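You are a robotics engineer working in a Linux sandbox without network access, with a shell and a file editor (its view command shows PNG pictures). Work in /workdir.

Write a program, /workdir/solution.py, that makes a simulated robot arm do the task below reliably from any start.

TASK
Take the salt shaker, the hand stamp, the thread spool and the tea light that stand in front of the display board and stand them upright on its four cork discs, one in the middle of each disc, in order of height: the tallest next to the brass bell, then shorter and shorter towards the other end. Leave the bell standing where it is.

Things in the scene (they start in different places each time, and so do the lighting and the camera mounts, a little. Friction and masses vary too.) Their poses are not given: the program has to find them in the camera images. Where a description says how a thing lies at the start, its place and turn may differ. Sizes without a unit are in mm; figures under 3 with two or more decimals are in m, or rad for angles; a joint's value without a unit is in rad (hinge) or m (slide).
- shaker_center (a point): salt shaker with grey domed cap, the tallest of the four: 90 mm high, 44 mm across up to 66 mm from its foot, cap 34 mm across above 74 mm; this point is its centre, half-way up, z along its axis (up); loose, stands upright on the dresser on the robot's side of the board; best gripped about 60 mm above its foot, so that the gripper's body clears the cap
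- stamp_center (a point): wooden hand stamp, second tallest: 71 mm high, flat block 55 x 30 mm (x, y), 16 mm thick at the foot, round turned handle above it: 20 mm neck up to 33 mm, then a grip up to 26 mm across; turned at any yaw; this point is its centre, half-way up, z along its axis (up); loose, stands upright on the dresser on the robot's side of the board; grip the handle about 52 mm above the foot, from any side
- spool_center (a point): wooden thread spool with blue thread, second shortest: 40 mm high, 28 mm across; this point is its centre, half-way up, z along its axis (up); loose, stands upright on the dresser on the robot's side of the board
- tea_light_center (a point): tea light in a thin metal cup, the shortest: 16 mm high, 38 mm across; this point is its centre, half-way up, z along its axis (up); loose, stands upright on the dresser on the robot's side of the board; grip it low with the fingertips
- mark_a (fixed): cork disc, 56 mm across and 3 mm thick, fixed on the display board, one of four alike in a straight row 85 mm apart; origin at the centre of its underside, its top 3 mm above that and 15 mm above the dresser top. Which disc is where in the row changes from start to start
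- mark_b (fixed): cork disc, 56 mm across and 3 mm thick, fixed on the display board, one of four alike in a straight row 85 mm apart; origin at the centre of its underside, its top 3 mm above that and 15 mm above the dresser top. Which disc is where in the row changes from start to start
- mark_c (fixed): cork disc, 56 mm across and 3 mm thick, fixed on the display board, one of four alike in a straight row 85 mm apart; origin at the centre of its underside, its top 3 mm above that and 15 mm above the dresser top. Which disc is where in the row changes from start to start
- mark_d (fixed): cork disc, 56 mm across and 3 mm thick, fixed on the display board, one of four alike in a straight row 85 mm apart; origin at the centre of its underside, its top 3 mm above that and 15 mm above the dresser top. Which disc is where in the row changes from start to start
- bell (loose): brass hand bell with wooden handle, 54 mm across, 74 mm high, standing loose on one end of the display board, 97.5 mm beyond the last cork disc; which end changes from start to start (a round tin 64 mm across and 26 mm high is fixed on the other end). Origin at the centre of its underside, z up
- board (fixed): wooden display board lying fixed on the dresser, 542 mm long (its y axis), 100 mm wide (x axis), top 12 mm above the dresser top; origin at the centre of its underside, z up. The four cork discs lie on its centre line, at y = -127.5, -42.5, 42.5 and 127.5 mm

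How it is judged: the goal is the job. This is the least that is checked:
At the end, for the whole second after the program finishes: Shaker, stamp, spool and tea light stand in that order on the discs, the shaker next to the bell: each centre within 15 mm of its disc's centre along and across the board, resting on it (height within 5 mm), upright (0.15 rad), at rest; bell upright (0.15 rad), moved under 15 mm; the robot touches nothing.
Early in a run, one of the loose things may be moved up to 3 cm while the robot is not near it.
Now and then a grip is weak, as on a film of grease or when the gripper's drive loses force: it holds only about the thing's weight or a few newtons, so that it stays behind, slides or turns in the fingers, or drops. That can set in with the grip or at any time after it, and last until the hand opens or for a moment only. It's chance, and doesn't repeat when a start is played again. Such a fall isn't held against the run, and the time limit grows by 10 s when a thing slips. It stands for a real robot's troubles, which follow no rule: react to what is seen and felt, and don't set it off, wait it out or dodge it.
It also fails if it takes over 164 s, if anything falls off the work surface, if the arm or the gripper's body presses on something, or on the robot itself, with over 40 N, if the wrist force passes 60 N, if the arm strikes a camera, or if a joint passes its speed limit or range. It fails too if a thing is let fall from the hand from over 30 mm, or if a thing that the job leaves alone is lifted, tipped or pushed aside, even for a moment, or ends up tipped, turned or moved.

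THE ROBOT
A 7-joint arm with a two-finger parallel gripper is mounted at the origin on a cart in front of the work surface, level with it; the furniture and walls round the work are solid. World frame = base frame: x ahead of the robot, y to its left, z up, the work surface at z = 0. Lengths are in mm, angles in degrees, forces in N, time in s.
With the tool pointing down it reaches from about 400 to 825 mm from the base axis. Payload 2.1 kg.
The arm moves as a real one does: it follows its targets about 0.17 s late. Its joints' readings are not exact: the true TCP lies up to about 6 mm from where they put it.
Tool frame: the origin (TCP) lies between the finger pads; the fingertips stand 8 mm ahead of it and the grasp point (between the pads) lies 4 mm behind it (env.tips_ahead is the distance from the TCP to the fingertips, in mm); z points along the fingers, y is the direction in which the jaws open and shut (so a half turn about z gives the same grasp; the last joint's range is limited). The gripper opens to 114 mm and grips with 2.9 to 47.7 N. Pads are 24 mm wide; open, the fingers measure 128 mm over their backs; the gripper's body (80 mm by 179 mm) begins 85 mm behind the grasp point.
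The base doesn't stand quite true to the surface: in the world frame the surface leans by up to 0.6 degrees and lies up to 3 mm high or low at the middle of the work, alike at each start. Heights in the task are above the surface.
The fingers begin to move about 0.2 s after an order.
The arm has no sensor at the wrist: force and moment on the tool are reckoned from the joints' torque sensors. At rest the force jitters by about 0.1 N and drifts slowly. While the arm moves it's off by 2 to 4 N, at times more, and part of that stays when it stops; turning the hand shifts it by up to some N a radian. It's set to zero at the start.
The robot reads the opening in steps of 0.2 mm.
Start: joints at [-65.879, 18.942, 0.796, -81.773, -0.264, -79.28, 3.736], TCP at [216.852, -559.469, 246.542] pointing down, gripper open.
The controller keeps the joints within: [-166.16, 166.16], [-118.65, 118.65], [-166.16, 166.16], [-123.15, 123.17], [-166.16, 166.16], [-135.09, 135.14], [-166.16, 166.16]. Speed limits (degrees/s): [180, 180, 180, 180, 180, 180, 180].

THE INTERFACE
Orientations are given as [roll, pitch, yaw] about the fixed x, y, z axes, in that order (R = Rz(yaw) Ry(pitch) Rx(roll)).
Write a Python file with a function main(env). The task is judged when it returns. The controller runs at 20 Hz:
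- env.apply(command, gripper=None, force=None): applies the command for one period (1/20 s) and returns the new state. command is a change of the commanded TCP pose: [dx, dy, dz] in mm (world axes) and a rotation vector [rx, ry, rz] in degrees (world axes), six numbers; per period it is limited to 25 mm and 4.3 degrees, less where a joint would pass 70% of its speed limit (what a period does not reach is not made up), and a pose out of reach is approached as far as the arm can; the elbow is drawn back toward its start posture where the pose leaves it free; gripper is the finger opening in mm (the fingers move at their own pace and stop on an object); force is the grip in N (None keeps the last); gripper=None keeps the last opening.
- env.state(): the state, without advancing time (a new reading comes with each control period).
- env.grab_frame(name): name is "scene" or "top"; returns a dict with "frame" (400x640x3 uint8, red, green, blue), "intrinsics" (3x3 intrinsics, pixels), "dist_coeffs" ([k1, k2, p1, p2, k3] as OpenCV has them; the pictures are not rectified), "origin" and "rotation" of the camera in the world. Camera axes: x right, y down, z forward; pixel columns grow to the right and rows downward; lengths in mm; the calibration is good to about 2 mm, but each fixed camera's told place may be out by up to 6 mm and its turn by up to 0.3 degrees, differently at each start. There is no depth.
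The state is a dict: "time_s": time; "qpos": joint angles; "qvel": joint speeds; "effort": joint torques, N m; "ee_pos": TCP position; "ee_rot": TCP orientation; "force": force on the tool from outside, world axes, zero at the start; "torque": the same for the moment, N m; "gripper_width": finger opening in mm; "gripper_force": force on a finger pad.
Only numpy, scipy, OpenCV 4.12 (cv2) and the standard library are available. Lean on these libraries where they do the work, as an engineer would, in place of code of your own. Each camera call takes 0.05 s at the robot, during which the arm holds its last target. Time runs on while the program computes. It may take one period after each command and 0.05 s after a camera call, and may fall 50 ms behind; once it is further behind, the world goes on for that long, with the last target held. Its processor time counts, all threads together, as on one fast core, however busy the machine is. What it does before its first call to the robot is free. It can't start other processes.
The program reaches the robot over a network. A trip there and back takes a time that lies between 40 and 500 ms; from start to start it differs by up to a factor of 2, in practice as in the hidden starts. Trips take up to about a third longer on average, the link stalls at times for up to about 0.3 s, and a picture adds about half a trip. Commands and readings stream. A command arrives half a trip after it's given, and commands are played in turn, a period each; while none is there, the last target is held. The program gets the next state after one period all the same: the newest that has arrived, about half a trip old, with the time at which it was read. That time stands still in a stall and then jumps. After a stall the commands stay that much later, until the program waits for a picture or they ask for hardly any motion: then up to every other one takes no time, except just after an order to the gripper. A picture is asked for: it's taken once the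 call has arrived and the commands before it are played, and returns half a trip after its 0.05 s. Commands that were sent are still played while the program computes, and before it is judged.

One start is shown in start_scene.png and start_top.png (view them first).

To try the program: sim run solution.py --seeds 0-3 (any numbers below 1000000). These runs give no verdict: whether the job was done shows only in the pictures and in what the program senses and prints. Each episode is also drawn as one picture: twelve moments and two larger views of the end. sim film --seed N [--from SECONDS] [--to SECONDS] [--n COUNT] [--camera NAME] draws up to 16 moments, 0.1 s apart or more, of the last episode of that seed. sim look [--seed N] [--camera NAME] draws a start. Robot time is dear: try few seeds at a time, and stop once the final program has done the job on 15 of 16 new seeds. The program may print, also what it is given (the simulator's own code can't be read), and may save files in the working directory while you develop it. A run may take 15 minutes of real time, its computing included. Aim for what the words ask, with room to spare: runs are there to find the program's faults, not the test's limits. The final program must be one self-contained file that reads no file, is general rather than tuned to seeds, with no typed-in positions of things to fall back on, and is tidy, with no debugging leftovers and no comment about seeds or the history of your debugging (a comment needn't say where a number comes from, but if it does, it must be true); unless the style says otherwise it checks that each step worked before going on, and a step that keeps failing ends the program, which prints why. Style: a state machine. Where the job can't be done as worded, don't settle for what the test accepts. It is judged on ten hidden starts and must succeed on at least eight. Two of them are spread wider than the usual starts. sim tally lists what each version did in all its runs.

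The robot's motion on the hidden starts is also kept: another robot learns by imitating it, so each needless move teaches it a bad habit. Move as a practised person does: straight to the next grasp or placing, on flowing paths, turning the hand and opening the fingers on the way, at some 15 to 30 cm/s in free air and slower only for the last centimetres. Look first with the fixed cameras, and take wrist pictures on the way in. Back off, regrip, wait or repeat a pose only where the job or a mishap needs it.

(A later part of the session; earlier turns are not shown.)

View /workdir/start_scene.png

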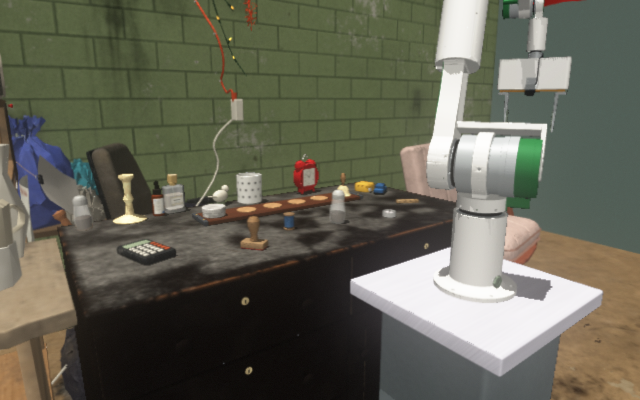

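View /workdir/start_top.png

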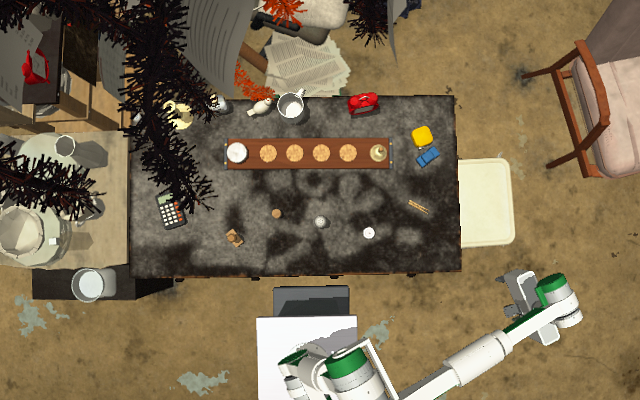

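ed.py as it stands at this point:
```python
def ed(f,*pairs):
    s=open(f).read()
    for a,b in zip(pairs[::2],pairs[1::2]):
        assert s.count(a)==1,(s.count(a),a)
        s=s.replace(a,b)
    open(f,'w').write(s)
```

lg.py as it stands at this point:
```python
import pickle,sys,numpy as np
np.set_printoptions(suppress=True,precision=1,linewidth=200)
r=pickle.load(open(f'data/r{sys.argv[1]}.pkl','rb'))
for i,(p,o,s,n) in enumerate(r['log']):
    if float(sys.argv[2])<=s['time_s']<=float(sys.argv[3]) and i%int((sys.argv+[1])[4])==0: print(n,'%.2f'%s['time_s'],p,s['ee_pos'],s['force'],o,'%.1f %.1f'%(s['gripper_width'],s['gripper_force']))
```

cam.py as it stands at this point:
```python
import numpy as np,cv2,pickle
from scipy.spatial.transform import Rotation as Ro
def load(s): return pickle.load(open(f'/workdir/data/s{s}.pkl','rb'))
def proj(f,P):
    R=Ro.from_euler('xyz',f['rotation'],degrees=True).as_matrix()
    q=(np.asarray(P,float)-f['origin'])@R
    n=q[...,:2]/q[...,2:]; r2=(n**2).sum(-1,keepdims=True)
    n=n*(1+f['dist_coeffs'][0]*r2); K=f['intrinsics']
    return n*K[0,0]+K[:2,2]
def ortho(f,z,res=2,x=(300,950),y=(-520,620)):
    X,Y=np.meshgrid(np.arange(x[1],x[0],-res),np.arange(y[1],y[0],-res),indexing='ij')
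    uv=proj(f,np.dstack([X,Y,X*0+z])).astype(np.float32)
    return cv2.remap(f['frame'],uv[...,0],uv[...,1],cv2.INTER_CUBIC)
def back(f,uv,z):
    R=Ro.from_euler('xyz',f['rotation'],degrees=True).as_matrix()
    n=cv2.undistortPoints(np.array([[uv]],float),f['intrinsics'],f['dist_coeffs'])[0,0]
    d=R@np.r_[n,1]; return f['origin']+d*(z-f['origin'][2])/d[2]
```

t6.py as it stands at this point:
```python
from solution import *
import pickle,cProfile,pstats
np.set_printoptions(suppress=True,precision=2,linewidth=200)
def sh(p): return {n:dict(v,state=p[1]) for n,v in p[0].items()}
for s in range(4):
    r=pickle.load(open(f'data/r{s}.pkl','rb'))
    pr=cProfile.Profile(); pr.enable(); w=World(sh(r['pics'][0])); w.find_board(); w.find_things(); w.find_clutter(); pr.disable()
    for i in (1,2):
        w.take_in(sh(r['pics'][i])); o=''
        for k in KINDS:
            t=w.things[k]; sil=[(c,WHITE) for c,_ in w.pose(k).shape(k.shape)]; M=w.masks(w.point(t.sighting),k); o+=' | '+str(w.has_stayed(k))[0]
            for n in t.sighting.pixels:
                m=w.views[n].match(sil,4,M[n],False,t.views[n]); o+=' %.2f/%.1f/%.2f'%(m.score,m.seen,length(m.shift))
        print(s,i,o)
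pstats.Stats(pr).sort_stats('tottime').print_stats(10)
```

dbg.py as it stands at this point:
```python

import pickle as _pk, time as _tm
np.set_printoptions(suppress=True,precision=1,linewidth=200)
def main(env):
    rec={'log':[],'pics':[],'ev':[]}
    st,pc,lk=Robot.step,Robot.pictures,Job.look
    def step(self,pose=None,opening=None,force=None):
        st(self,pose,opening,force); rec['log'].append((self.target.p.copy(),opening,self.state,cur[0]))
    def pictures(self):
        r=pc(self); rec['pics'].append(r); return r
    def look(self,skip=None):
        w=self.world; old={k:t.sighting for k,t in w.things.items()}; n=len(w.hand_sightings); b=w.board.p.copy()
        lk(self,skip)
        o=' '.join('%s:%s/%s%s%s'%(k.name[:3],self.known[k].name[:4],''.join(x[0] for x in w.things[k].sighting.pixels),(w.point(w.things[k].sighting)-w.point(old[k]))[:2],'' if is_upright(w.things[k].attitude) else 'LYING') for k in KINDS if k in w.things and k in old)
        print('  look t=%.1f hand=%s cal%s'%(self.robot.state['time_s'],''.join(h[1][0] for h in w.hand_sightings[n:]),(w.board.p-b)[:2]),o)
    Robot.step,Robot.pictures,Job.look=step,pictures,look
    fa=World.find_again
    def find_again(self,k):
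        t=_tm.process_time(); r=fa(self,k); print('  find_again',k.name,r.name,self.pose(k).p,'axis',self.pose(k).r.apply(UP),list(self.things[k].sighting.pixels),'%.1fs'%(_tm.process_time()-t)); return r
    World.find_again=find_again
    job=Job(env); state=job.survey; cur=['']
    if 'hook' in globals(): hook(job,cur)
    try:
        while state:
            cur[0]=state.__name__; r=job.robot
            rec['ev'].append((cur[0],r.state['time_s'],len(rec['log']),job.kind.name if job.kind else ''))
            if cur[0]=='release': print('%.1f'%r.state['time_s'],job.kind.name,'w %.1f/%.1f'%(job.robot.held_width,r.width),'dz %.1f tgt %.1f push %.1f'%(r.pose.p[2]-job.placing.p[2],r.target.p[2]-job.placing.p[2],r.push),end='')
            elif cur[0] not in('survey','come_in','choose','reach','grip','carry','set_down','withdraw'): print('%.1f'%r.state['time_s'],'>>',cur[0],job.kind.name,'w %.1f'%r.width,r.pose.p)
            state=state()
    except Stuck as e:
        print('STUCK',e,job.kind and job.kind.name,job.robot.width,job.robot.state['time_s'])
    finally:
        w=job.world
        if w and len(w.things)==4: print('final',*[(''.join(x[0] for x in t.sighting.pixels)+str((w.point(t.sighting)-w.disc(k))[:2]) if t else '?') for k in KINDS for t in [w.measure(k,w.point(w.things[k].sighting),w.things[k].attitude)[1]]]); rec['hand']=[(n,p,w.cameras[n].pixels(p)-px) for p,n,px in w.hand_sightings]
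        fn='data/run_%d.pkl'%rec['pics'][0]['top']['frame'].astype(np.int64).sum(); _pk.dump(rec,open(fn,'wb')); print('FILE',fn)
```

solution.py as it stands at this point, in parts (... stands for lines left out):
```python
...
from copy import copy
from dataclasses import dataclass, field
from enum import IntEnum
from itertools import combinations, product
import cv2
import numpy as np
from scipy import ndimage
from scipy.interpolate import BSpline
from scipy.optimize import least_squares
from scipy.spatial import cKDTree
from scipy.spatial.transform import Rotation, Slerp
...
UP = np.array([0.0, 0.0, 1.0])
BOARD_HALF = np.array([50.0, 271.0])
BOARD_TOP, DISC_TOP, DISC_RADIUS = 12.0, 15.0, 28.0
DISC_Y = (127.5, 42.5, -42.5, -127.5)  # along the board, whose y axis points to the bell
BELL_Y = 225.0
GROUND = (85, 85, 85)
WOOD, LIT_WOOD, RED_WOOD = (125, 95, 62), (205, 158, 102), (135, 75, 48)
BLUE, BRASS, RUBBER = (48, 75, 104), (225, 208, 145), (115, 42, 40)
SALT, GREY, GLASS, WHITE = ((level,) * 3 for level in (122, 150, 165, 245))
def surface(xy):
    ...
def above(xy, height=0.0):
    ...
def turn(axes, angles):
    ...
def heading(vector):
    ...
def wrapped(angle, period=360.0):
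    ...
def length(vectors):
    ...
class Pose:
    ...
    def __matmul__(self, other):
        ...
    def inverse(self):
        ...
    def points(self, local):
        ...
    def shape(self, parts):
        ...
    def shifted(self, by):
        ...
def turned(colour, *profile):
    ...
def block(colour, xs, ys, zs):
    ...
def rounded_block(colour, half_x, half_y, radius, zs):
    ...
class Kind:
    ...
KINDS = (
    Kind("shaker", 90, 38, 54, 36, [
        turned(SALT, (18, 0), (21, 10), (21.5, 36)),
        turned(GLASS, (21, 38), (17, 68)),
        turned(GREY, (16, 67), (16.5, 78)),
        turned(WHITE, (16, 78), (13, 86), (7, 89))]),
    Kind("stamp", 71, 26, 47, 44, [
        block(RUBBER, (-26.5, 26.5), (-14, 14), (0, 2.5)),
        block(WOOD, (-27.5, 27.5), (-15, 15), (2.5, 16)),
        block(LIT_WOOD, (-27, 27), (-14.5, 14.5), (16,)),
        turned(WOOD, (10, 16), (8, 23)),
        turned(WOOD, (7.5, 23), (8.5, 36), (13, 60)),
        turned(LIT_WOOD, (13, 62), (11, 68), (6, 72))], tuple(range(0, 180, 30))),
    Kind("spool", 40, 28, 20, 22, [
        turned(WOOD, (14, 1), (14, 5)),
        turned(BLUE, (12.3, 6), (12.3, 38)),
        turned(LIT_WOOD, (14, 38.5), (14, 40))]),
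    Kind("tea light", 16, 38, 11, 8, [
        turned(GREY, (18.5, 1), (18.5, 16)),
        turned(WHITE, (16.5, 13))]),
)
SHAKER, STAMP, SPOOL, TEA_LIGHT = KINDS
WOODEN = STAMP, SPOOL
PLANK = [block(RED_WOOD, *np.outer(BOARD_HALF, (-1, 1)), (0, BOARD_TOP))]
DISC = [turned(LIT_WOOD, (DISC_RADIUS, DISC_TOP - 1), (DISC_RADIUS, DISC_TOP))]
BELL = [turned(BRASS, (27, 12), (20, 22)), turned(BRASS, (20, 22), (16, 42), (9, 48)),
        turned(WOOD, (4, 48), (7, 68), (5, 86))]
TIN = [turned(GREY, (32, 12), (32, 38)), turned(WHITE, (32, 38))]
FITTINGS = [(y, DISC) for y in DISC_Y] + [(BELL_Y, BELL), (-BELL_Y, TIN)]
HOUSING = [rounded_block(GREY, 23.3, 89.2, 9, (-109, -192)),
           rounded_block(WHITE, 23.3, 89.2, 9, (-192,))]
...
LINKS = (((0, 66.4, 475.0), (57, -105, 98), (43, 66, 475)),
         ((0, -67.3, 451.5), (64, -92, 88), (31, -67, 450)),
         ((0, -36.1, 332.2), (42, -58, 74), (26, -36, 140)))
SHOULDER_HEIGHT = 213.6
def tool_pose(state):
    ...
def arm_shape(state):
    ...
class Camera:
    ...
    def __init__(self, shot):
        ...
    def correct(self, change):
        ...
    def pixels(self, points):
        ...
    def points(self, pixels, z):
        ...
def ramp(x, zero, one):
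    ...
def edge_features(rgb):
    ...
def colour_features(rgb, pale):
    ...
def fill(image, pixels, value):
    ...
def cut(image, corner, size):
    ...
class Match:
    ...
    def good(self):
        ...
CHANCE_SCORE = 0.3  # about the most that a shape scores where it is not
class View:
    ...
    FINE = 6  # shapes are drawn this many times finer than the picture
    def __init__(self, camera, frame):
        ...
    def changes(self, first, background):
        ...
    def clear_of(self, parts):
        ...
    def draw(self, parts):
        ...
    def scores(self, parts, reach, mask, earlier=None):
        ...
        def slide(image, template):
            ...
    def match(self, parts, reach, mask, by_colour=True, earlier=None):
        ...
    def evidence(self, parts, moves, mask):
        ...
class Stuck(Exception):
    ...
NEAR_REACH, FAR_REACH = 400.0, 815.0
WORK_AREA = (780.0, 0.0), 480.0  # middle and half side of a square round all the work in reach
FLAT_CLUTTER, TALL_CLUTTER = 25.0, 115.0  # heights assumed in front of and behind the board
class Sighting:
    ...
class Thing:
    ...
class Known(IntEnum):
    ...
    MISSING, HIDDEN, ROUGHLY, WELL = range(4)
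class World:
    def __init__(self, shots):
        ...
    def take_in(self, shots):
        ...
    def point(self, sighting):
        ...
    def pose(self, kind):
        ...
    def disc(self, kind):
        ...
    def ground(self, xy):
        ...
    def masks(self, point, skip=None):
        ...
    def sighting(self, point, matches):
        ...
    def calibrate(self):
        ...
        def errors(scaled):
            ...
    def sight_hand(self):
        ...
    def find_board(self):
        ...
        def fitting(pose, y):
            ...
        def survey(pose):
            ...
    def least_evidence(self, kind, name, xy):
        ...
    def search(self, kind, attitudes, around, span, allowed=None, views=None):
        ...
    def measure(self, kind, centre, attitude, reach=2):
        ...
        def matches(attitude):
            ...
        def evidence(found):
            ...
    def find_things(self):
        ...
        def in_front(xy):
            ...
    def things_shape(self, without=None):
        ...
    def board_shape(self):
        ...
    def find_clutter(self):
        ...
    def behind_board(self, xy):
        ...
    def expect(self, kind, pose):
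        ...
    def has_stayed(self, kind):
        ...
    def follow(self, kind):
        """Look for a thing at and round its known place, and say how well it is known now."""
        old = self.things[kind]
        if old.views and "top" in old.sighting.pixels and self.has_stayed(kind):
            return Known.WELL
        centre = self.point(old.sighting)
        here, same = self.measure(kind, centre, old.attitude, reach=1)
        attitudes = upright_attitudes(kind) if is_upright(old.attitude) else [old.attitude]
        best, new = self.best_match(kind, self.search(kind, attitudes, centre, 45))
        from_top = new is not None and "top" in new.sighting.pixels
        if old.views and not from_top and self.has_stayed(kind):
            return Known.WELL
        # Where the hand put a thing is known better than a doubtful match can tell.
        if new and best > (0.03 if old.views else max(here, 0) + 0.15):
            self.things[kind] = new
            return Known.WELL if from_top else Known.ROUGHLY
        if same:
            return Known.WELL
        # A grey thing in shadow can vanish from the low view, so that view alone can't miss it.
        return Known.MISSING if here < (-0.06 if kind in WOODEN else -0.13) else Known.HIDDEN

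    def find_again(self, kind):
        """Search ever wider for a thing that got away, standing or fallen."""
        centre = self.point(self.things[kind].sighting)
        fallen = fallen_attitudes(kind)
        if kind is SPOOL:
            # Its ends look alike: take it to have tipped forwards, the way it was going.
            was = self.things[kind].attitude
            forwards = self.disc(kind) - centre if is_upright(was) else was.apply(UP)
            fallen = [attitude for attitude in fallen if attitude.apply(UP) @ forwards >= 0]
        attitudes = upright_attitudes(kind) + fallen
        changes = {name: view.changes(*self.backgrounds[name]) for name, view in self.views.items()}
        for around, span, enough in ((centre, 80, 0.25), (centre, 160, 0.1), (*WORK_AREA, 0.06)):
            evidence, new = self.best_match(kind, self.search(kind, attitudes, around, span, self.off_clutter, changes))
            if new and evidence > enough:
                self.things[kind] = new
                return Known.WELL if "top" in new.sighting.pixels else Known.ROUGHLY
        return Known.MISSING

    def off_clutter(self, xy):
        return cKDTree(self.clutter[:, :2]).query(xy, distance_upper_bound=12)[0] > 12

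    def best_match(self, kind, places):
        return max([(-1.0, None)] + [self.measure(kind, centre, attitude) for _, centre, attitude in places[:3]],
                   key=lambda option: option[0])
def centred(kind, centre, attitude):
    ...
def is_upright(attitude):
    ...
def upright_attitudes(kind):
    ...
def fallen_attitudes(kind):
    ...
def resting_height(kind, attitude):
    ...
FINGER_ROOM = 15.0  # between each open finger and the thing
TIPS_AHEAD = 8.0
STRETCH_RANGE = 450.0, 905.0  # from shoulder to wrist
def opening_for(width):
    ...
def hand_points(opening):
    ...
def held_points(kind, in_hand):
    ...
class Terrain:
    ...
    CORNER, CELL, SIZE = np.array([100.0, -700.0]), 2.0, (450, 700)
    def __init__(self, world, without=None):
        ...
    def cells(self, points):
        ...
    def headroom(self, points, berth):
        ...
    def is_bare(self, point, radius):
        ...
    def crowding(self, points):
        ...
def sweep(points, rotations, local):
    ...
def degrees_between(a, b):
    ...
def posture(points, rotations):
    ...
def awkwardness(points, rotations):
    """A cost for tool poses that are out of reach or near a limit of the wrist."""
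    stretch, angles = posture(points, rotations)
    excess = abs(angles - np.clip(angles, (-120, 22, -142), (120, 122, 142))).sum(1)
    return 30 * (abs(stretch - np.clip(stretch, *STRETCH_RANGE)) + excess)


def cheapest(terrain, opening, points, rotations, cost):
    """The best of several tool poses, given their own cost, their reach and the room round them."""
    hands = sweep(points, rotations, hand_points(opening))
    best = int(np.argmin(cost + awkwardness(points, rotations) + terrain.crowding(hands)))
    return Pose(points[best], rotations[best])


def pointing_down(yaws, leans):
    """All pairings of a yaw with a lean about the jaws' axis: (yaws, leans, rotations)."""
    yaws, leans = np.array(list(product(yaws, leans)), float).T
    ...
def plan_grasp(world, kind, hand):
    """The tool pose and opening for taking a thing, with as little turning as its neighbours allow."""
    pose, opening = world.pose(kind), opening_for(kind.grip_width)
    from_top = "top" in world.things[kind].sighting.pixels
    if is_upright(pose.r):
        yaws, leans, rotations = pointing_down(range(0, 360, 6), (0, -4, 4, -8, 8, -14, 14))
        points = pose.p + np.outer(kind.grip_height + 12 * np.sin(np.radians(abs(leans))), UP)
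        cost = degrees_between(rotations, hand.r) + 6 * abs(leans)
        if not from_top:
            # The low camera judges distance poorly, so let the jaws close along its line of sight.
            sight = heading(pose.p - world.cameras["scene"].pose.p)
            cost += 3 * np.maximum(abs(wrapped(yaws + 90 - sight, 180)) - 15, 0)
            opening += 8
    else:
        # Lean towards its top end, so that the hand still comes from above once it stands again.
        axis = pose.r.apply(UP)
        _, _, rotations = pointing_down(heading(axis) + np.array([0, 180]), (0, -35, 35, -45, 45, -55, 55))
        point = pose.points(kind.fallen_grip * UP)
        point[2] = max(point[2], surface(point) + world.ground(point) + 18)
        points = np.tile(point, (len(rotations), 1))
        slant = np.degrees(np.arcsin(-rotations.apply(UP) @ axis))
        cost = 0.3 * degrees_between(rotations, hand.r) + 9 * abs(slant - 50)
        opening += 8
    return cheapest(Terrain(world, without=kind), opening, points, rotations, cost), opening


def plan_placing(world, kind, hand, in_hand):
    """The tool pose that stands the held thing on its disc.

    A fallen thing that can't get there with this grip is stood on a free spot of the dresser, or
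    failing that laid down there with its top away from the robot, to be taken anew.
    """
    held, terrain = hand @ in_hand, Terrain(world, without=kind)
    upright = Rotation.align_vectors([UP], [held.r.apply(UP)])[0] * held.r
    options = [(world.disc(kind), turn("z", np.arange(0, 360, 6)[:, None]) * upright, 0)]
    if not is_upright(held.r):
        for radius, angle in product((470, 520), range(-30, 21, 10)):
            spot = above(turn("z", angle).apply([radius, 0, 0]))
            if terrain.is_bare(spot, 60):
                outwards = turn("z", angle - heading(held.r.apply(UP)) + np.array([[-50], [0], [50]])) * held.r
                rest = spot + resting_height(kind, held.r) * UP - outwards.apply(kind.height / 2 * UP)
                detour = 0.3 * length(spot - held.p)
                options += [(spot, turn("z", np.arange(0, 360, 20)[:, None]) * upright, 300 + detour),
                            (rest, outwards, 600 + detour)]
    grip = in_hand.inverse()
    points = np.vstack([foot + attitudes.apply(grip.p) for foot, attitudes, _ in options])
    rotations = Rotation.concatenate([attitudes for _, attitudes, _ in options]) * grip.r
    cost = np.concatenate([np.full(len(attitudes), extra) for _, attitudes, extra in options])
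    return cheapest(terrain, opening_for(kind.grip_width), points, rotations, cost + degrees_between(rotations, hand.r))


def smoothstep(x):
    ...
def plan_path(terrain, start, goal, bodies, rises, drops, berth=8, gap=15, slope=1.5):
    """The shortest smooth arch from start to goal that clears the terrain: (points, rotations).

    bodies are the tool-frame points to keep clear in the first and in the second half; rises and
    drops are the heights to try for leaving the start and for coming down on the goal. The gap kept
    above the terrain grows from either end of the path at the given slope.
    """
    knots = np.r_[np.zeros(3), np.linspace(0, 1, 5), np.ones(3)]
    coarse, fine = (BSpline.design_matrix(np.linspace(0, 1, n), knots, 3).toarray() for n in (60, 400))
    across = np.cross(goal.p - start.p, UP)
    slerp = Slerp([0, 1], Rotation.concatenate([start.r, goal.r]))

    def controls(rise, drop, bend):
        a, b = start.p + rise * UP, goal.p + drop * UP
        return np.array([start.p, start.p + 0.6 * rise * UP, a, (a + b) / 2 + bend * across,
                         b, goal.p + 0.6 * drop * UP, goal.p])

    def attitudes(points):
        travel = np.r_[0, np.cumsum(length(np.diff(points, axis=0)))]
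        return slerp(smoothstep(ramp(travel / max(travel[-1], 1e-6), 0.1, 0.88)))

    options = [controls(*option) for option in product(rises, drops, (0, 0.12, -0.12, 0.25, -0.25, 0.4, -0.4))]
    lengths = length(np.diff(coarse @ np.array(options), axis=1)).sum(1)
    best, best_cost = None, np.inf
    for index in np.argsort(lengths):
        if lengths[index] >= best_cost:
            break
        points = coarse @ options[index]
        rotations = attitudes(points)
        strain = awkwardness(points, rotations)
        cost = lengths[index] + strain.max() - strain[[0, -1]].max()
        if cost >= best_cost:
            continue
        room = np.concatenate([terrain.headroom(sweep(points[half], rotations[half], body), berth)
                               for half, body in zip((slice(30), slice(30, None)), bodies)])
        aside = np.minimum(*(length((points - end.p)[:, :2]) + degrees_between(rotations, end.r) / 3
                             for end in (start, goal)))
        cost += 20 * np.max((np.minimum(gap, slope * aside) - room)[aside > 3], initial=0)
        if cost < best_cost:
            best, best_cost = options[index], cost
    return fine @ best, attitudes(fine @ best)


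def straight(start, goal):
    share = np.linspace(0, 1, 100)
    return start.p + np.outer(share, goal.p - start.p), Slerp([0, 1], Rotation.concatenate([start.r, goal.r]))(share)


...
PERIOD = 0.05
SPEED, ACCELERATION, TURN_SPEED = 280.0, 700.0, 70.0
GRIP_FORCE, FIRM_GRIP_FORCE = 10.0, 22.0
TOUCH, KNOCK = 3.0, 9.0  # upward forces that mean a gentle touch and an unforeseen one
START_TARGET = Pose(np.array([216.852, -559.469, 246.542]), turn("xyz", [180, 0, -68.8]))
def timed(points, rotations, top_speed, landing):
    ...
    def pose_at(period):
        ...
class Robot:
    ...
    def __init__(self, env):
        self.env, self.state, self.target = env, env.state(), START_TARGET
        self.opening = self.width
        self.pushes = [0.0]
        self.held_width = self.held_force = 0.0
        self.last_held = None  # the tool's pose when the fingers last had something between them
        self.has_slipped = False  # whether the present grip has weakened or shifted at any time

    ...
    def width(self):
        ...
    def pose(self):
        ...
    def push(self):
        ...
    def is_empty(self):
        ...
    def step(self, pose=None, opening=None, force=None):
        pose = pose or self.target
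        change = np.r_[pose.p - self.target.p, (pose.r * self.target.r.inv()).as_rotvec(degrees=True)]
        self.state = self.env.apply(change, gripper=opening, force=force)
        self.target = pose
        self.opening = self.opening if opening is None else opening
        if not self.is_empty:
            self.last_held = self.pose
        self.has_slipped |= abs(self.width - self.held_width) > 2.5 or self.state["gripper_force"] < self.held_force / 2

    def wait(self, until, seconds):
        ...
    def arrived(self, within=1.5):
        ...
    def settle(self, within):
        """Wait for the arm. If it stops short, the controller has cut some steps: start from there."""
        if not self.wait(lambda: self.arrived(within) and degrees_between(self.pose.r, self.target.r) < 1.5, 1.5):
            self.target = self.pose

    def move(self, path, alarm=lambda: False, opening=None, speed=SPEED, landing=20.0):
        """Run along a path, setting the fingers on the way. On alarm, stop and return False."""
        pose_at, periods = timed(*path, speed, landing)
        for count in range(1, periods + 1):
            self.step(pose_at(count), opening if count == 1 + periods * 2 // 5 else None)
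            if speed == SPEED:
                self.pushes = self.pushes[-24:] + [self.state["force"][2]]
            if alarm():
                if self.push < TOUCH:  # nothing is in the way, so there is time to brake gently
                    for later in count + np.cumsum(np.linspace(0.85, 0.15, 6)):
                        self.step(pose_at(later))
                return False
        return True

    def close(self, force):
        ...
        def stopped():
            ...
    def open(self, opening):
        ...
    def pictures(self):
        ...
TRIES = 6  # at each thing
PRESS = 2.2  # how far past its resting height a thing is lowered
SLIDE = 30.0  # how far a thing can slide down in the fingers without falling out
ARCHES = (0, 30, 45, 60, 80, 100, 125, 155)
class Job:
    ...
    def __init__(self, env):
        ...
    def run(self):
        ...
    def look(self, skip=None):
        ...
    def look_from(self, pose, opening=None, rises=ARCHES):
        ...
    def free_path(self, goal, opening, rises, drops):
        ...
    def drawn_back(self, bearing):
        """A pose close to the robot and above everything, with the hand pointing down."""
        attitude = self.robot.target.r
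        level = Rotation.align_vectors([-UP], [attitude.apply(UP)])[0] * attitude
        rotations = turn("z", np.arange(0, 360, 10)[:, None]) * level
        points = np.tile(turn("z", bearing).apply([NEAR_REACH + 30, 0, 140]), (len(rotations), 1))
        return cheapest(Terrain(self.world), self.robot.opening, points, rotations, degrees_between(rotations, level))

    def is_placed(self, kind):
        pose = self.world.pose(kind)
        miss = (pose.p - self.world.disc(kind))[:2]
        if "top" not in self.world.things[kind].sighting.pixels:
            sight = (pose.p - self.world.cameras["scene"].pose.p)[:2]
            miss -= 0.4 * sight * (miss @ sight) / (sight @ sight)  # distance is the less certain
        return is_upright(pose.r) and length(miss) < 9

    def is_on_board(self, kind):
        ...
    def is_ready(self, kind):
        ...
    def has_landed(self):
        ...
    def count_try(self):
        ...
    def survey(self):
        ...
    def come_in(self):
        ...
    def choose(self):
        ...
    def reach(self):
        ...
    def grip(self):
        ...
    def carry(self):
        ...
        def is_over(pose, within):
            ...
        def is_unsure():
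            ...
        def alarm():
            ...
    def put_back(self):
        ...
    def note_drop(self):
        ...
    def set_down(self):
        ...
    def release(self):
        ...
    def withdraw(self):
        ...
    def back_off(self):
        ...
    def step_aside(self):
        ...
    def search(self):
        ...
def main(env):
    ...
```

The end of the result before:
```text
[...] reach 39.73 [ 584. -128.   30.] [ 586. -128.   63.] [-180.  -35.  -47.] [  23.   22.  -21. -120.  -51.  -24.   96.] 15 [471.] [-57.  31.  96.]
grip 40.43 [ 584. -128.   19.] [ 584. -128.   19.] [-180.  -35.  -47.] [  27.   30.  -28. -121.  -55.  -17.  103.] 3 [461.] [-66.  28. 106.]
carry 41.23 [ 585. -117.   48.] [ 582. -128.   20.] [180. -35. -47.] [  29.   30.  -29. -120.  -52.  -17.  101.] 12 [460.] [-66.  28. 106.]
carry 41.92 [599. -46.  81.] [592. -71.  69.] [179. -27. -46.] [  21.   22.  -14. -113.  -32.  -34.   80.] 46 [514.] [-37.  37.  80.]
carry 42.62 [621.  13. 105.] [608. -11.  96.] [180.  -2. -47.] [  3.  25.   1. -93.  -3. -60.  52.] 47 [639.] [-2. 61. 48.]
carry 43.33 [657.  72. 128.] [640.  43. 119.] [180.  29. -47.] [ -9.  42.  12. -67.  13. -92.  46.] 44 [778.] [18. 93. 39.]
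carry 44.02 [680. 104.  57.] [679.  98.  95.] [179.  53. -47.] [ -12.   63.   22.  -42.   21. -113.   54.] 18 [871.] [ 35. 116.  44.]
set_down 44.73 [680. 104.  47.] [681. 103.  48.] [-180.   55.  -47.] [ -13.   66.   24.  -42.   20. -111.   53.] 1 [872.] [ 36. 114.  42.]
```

```bash
cd /workdir; python3 - <<'E'
from ed import ed
ed('p3.py',
'''def cheapest(terrain, opening, points, rotations, cost):
    """The best of several tool poses, given their own cost, their reach and the room round them."""
    hands = sweep(points, rotations, hand_points(opening))
    best = int(np.argmin(cost + awkwardness(points, rotations) + terrain.crowding(hands)))
''','''def last_joint(pose):
    return posture(pose.p[None], Rotation.concatenate([pose.r]))[1][0, 2]


def blend(start, goal):
    """Attitudes by share of the way, turning the way round that keeps the last joint off its stops."""
    ends = []
    for pose in (start, goal):
        tilt = Rotation.align_vectors([pose.r.apply(UP)], [-UP])[0]
        yaw, rough_yaw = heading((tilt.inv() * pose.r).apply([1, 0, 0])), heading(pose.p) - last_joint(pose)
        ends.append(np.r_[tilt.as_rotvec(), rough_yaw + wrapped(yaw - rough_yaw), 180])

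    def attitudes(share):
        mix = ends[0] + np.outer(share, ends[1] - ends[0])
        return Rotation.from_rotvec(mix[:, :3]) * turn("ZX", mix[:, 3:])

    return attitudes


def cheapest(terrain, hand, opening, points, rotations, cost=0):
    """The best of several tool poses by their own cost, the turning from hand, reach and room."""
    turning = abs(posture(points, rotations)[1][:, 2] - last_joint(hand))
    turning = np.maximum(degrees_between(rotations, hand.r), turning - 45)
    hands = sweep(points, rotations, hand_points(opening))
    best = int(np.argmin(cost + turning + awkwardness(points, rotations) + terrain.crowding(hands)))
''',
"cost = degrees_between(rotations, hand.r) + 6 * abs(leans)","cost = 6 * abs(leans)",
"cost = 0.3 * degrees_between(rotations, hand.r) + 9 * abs(slant - 50)","cost = 9 * abs(slant - 50)",
"cheapest(Terrain(world, without=kind), opening,","cheapest(Terrain(world, without=kind), hand, opening,",
"cheapest(terrain, opening_for(kind.grip_width), points, rotations, cost + degrees_between(rotations, hand.r))","cheapest(terrain, hand, opening_for(kind.grip_width), points, rotations, cost)",
"    slerp = Slerp([0, 1], Rotation.concatenate([start.r, goal.r]))\n","    turning = blend(start, goal)\n","return slerp(smoothstep","return turning(smoothstep",
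"Slerp([0, 1], Rotation.concatenate([start.r, goal.r]))(share)","blend(start, goal)(share)",
"cheapest(Terrain(self.world), self.robot.opening, points, rotations, degrees_between(rotations, level))","cheapest(Terrain(self.world), self.robot.target, self.robot.opening, points, rotations)",
"""self.target.r) < 1.5, 1.5):
""","""self.target.r) < 1.5, 1.5)
        if not there and self.push < TOUCH:
""","        if not self.wait(lambda: self.arrived(within) and","        there = self.wait(lambda: self.arrived(within) and",
"If it stops short, the controller has cut some steps: start from there.","If it stops short in free air, some steps were cut: go on from there.",
"        self.pushes = [0.0]\n","        self.pushes = deque([0.0], maxlen=25)\n        self.trail = deque([self.target.p], maxlen=60)\n",
'self.pushes = self.pushes[-24:] + [self.state["force"][2]]','self.pushes.append(self.state["force"][2])',
"        if not self.is_empty:\n            self.last_held","""        self.trail.append(pose.p)
        if length(self.trail - self.state["ee_pos"]).min() > 35:
            raise Stuck("the arm has left its path")
        if self.width > self.held_width - 3:
            self.last_held""",
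"return is_upright(pose.r) and length(miss) < 9","return is_upright(pose.r) and length(miss) < 8",
"miss -= 0.4 * sight","miss -= 0.45 * sight")
ed('p1.py',"from copy","from collections import deque\nfrom copy")
ed('p2.py',"""        fallen = fallen_attitudes(kind)
        if kind is SPOOL:
            # Its ends look alike: take it to have tipped forwards, the way it was going.
            was = self.things[kind].attitude
            forwards = self.disc(kind) - centre if is_upright(was) else was.apply(UP)
            fallen = [attitude for attitude in fallen if attitude.apply(UP) @ forwards >= 0]
        attitudes = upright_attitudes(kind) + fallen
""","        attitudes = upright_attitudes(kind) + fallen_attitudes(kind)\n",
"""evidence > enough:
""","""evidence > enough:
                if kind is SPOOL and not is_upright(new.attitude):
                    self.guess_top_end(new)
""",
"    def off_clutter(",'''    def guess_top_end(self, fallen):
        """For a thing whose ends look alike, take it to have tipped over the way it went."""
        old = self.things[fallen.kind]
        start, ahead = self.point(old.sighting), old.attitude.apply(UP)
        if is_upright(old.attitude):
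            course = self.disc(fallen.kind) - start
            ahead = self.point(fallen.sighting) - start + 10 * course / length(course)
        if fallen.attitude.apply(UP) @ ahead < 0:
            fallen.attitude = turn("z", 180) * fallen.attitude

    def off_clutter(''')
E
cat p1.py p2.py p3.py > solution.py; python3 lg.py 30 12.6 13.3 2; python3 - <<'E'
from solution import *
import pickle
rows=[]
for s,i in((30,2),(30,3),(30,4),(30,-1)):
    d=pickle.load(open(f'data/r{s}.pkl','rb'))['pics'][i]
    rows.append(np.hstack([cv2.resize(d['top']['frame'][105:185,200:400],None,fx=4,fy=4,interpolation=cv2.INTER_CUBIC),cv2.resize(d['scene']['frame'][155:235,170:370],None,fx=4,fy=4,interpolation=cv2.INTER_CUBIC)]))
cv2.imwrite('m.png',np.vstack(rows)[...,::-1])
E
```

View /workdir/m.png

```text
carry 12.69 [419.8 -21.1  55.8] [420.3 -21.1  55. ] [-1.3  0.3  0.9] None 36.3 9.9
carry 12.79 [419.9 -21.1  62.5] [420.6 -21.1  55. ] [-1.7  0.1  1.5] None 36.5 4.9
carry 12.89 [421.2 -21.3  71.5] [420.5 -21.1  55. ] [-1.5  0.5  1.4] None 36.5 4.6
carry 12.99 [423.4 -21.7  75.6] [418.7 -21.   56. ] [-0.6  0.4 -0.5] None 36.3 4.6
carry 13.09 [424.9 -21.9  77.2] [419.  -20.9  62.3] [-1.3  1.7 -0.5] None 34.5 4.6
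put_back 13.19 [422.3 -21.5  77.2] [420.3 -21.3  69. ] [-1.4  0.1 -3.1] None 33.3 10.4
put_back 13.29 [419.8 -21.1  77.2] [420.8 -21.7  73.2] [-1.4 -0.1 -1.9] None 33.3 10.4
```

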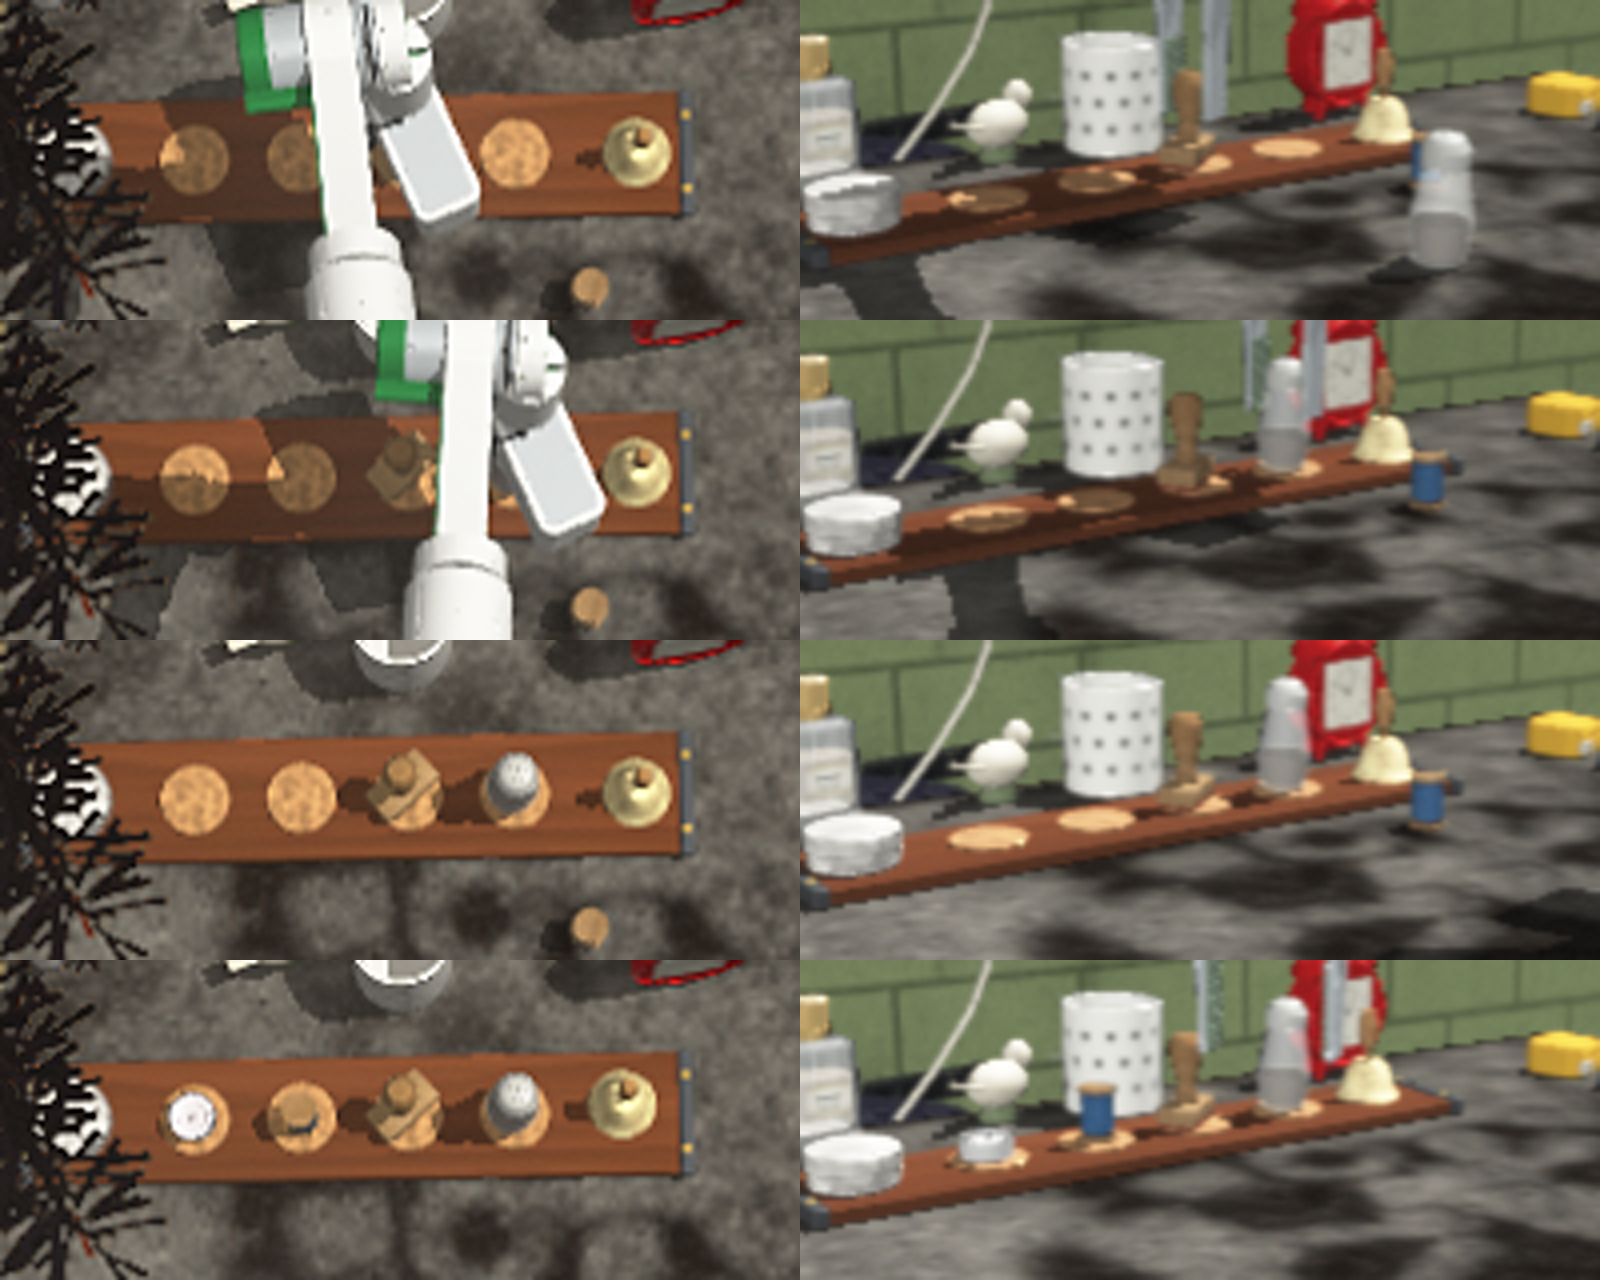

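```bash
cd /workdir; python3 - <<'E'
from solution import *
import pickle
r=pickle.load(open('data/r30.pkl','rb')); w=World(r['pics'][0]); w.find_board(); w.find_things(); B=Pose(above(w.board.points([0,BELL_Y,0]))).shape(BELL)
for p in r['pics']:
    w.take_in(p); m=w.views['scene'].match(B,7,w.past_robot['scene']); print(p['scene']['state']['time_s'],m.shift.round(1),round(m.score,2))
print([(l[2]['time_s'],l[3]) for l in r['log'] if length(l[2]['force'])>12][::5])
w.take_in(r['pics'][3]); w.expect(SHAKER,Pose(w.disc(SHAKER))); print(w.best_match(STAMP,w.search(STAMP,upright_attitudes(STAMP),w.disc(STAMP),45))[0])
from ed import ed
ed('p2.py',"return Known.MISSING if here < (-0.06 if kind in WOODEN else -0.13) else Known.HIDDEN","missing = max(here, best) < -0.07 if kind in WOODEN else here < -0.13\n        return Known.MISSING if missing or here < -0.13 else Known.HIDDEN")
ed('p2.py',"missing = max(here, best) < -0.07 if kind in WOODEN else here < -0.13\n        return Known.MISSING if missing or here < -0.13 else","missing = here < -0.13 or kind in WOODEN and max(here, best) < -0.06\n        return Known.MISSING if missing else")
ed('dbg.py',"        fn='data/run_","""        if w and w.backgrounds:
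            B=Pose(above(w.board.points([0,BELL_Y,0]))).shape(BELL); ms=[v.match(B,5,w.past_robot[n],False,w.backgrounds[n][0]) for n,v in w.views.items()]; print('bell px',*['%.1f'%length(m.shift) for m in ms if m.seen>.6])
        fn='data/run_""")
E
cat p1.py p2.py p3.py > solution.py
cat > t8.py <<'E'
# offline: plan recoveries for fallen things, check reach and clearance along every path
from solution import *
from cam import load
import time
rng=np.random.default_rng(1); out={}
def chk(w,path,body,k):
    P,R=path[0][::4],path[1][::4]; st,a=posture(P,R)
    return round(max(awkwardness(P,R))/30),abs(np.diff(a,axis=0)).max()>60,round(float(Terrain(w,without=k).headroom(sweep(P,R,body),2).min()))
for n in range(90):
    d=load(int(rng.integers(60))) if n%6==0 else d
    if n%6==0: w=World({c:dict(d[c],state=d['state']) for c in('top','scene')}); w.find_board(); w.find_things(); w.find_clutter(); T0=dict(w.things)
    w.things=dict(T0); k=KINDS[n%3]
    for o in KINDS:
        if o is not k and rng.random()<.5: w.expect(o,Pose(w.disc(o)))
    for _ in range(50):
        xy=w.pose(k).p+(w.disc(k)-w.pose(k).p)*rng.uniform(0,.6)+rng.normal(0,15,3)
        if Terrain(w,without=k).is_bare(xy,42): break
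    else: continue
    F=fallen_attitudes(k); a=F[rng.integers(len(F))]; w.expect(k,centred(k,above(xy,resting_height(k,a)),a))
    hand=Pose(np.array([430,0,140.]),turn('ZX',[rng.uniform(-120,0),180])); s=''; bad=False; t=time.time()
    for it in range(5):
        g,o=plan_grasp(w,k,hand); ih=g.inverse()@w.pose(k); pl=plan_placing(w,k,g,ih); b=hand_points(o)
        c1=chk(w,plan_path(Terrain(w),hand,g.shifted(50*UP),(b,b),ARCHES,ARCHES),b,k); c0=chk(w,straight(g.shifted(50*UP),g),b,k)
        b=np.vstack([hand_points(k.grip_width),held_points(k,ih)]); c2=chk(w,plan_path(Terrain(w,without=k),g,pl.shifted(10*UP),(b,b),ARCHES,ARCHES,14,30,3),hand_points(k.grip_width),k)
        w.expect(k,pl@ih); hand=pl; P=w.pose(k); res='disc' if length(P.p-w.disc(k))<2 else 'stand' if is_upright(P.r) else 'lay'
        s+=f' [{c1} {c0} {c2} {res}]'; bad|=any(c[0]>12 or c[1] or c[2]<2 for c in(c0,c1,c2))
        if res=='disc': break
    out[it+1]=out.get(it+1,0)+1
    if bad or it>2: print(k.name,xy[:2].round(),'dir',round(wrapped(heading(a.apply(UP))-heading(xy))),s,'%.1fs'%(time.time()-t))
print(out)
E
python3 t8.py | sed 's/np.//g;s/False_/-/g'
```

```text
0.425 [-0.   0.3] 0.54
4.6 [-0.   0.3] 0.55
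9.5917 [-0.   0.3] 0.57
18.7833 [-0.   0.3] 0.56
21.9083 [-0.   0.3] 0.54
36.3333 [-3.9  0.4] 0.54
37.1833 [-3.9  0.4] 0.54
45.725 [-3.9  0.4] 0.56
52.4167 [-3.9  0.4] 0.55
55.1083 [-4.   0.3] 0.54
[(14.3917, 'put_back'), (14.6417, 'put_back'), (29.1833, 'carry'), (29.4833, 'carry'), (29.7333, 'carry'), (29.9833, 'carry'), (30.2333, 'carry'), (30.4833, 'carry'), (30.7333, 'carry'), (30.9833, 'carry'), (31.2333, 'carry'), (31.4833, 'carry')]
0.04853804223239422
spool [ 573. -144.] dir -66  [(0, -, 42) (0, -, -6) (0, -, 10) disc] 0.1s
shaker [ 443. -245.] dir 129  [(0, -, 69) (0, -, 21) (80, -, 19) disc] 0.2s
shaker [553. -59.] dir -154  [(0, -, 69) (0, -, 21) (35, -, 19) disc] 0.2s
stamp [ 352. -281.] dir 179  [(0, -, 66) (0, -, 17) (62, -, 16) disc] 0.2s
shaker [546. -23.] dir 162  [(0, -, 69) (0, -, 21) (23, -, 19) disc] 0.2s
spool [533.  20.] dir -162  [(0, -, 66) (0, -, 17) (0, -, 16) lay] [(0, -, 16) (0, -, 17) (0, -, 16) lay] [(0, -, 16) (0, -, 17) (0, -, 16) lay] [(0, -, 16) (0, -, 17) (0, -, 16) lay] [(0, -, 16) (0, -, 17) (0, -, 16) lay] 0.2s
shaker [ 442. -172.] dir -119  [(0, -, 69) (0, -, 21) (45, -, 19) disc] 0.2s
stamp [ 340. -280.] dir 120  [(0, -, 66) (0, -, 17) (56, -, 16) disc] 0.2s
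shaker [480. -31.] dir -156  [(0, -, 69) (0, -, 21) (49, -, 19) disc] 0.2s
{2: 18, 1: 70, 5: 1}
```

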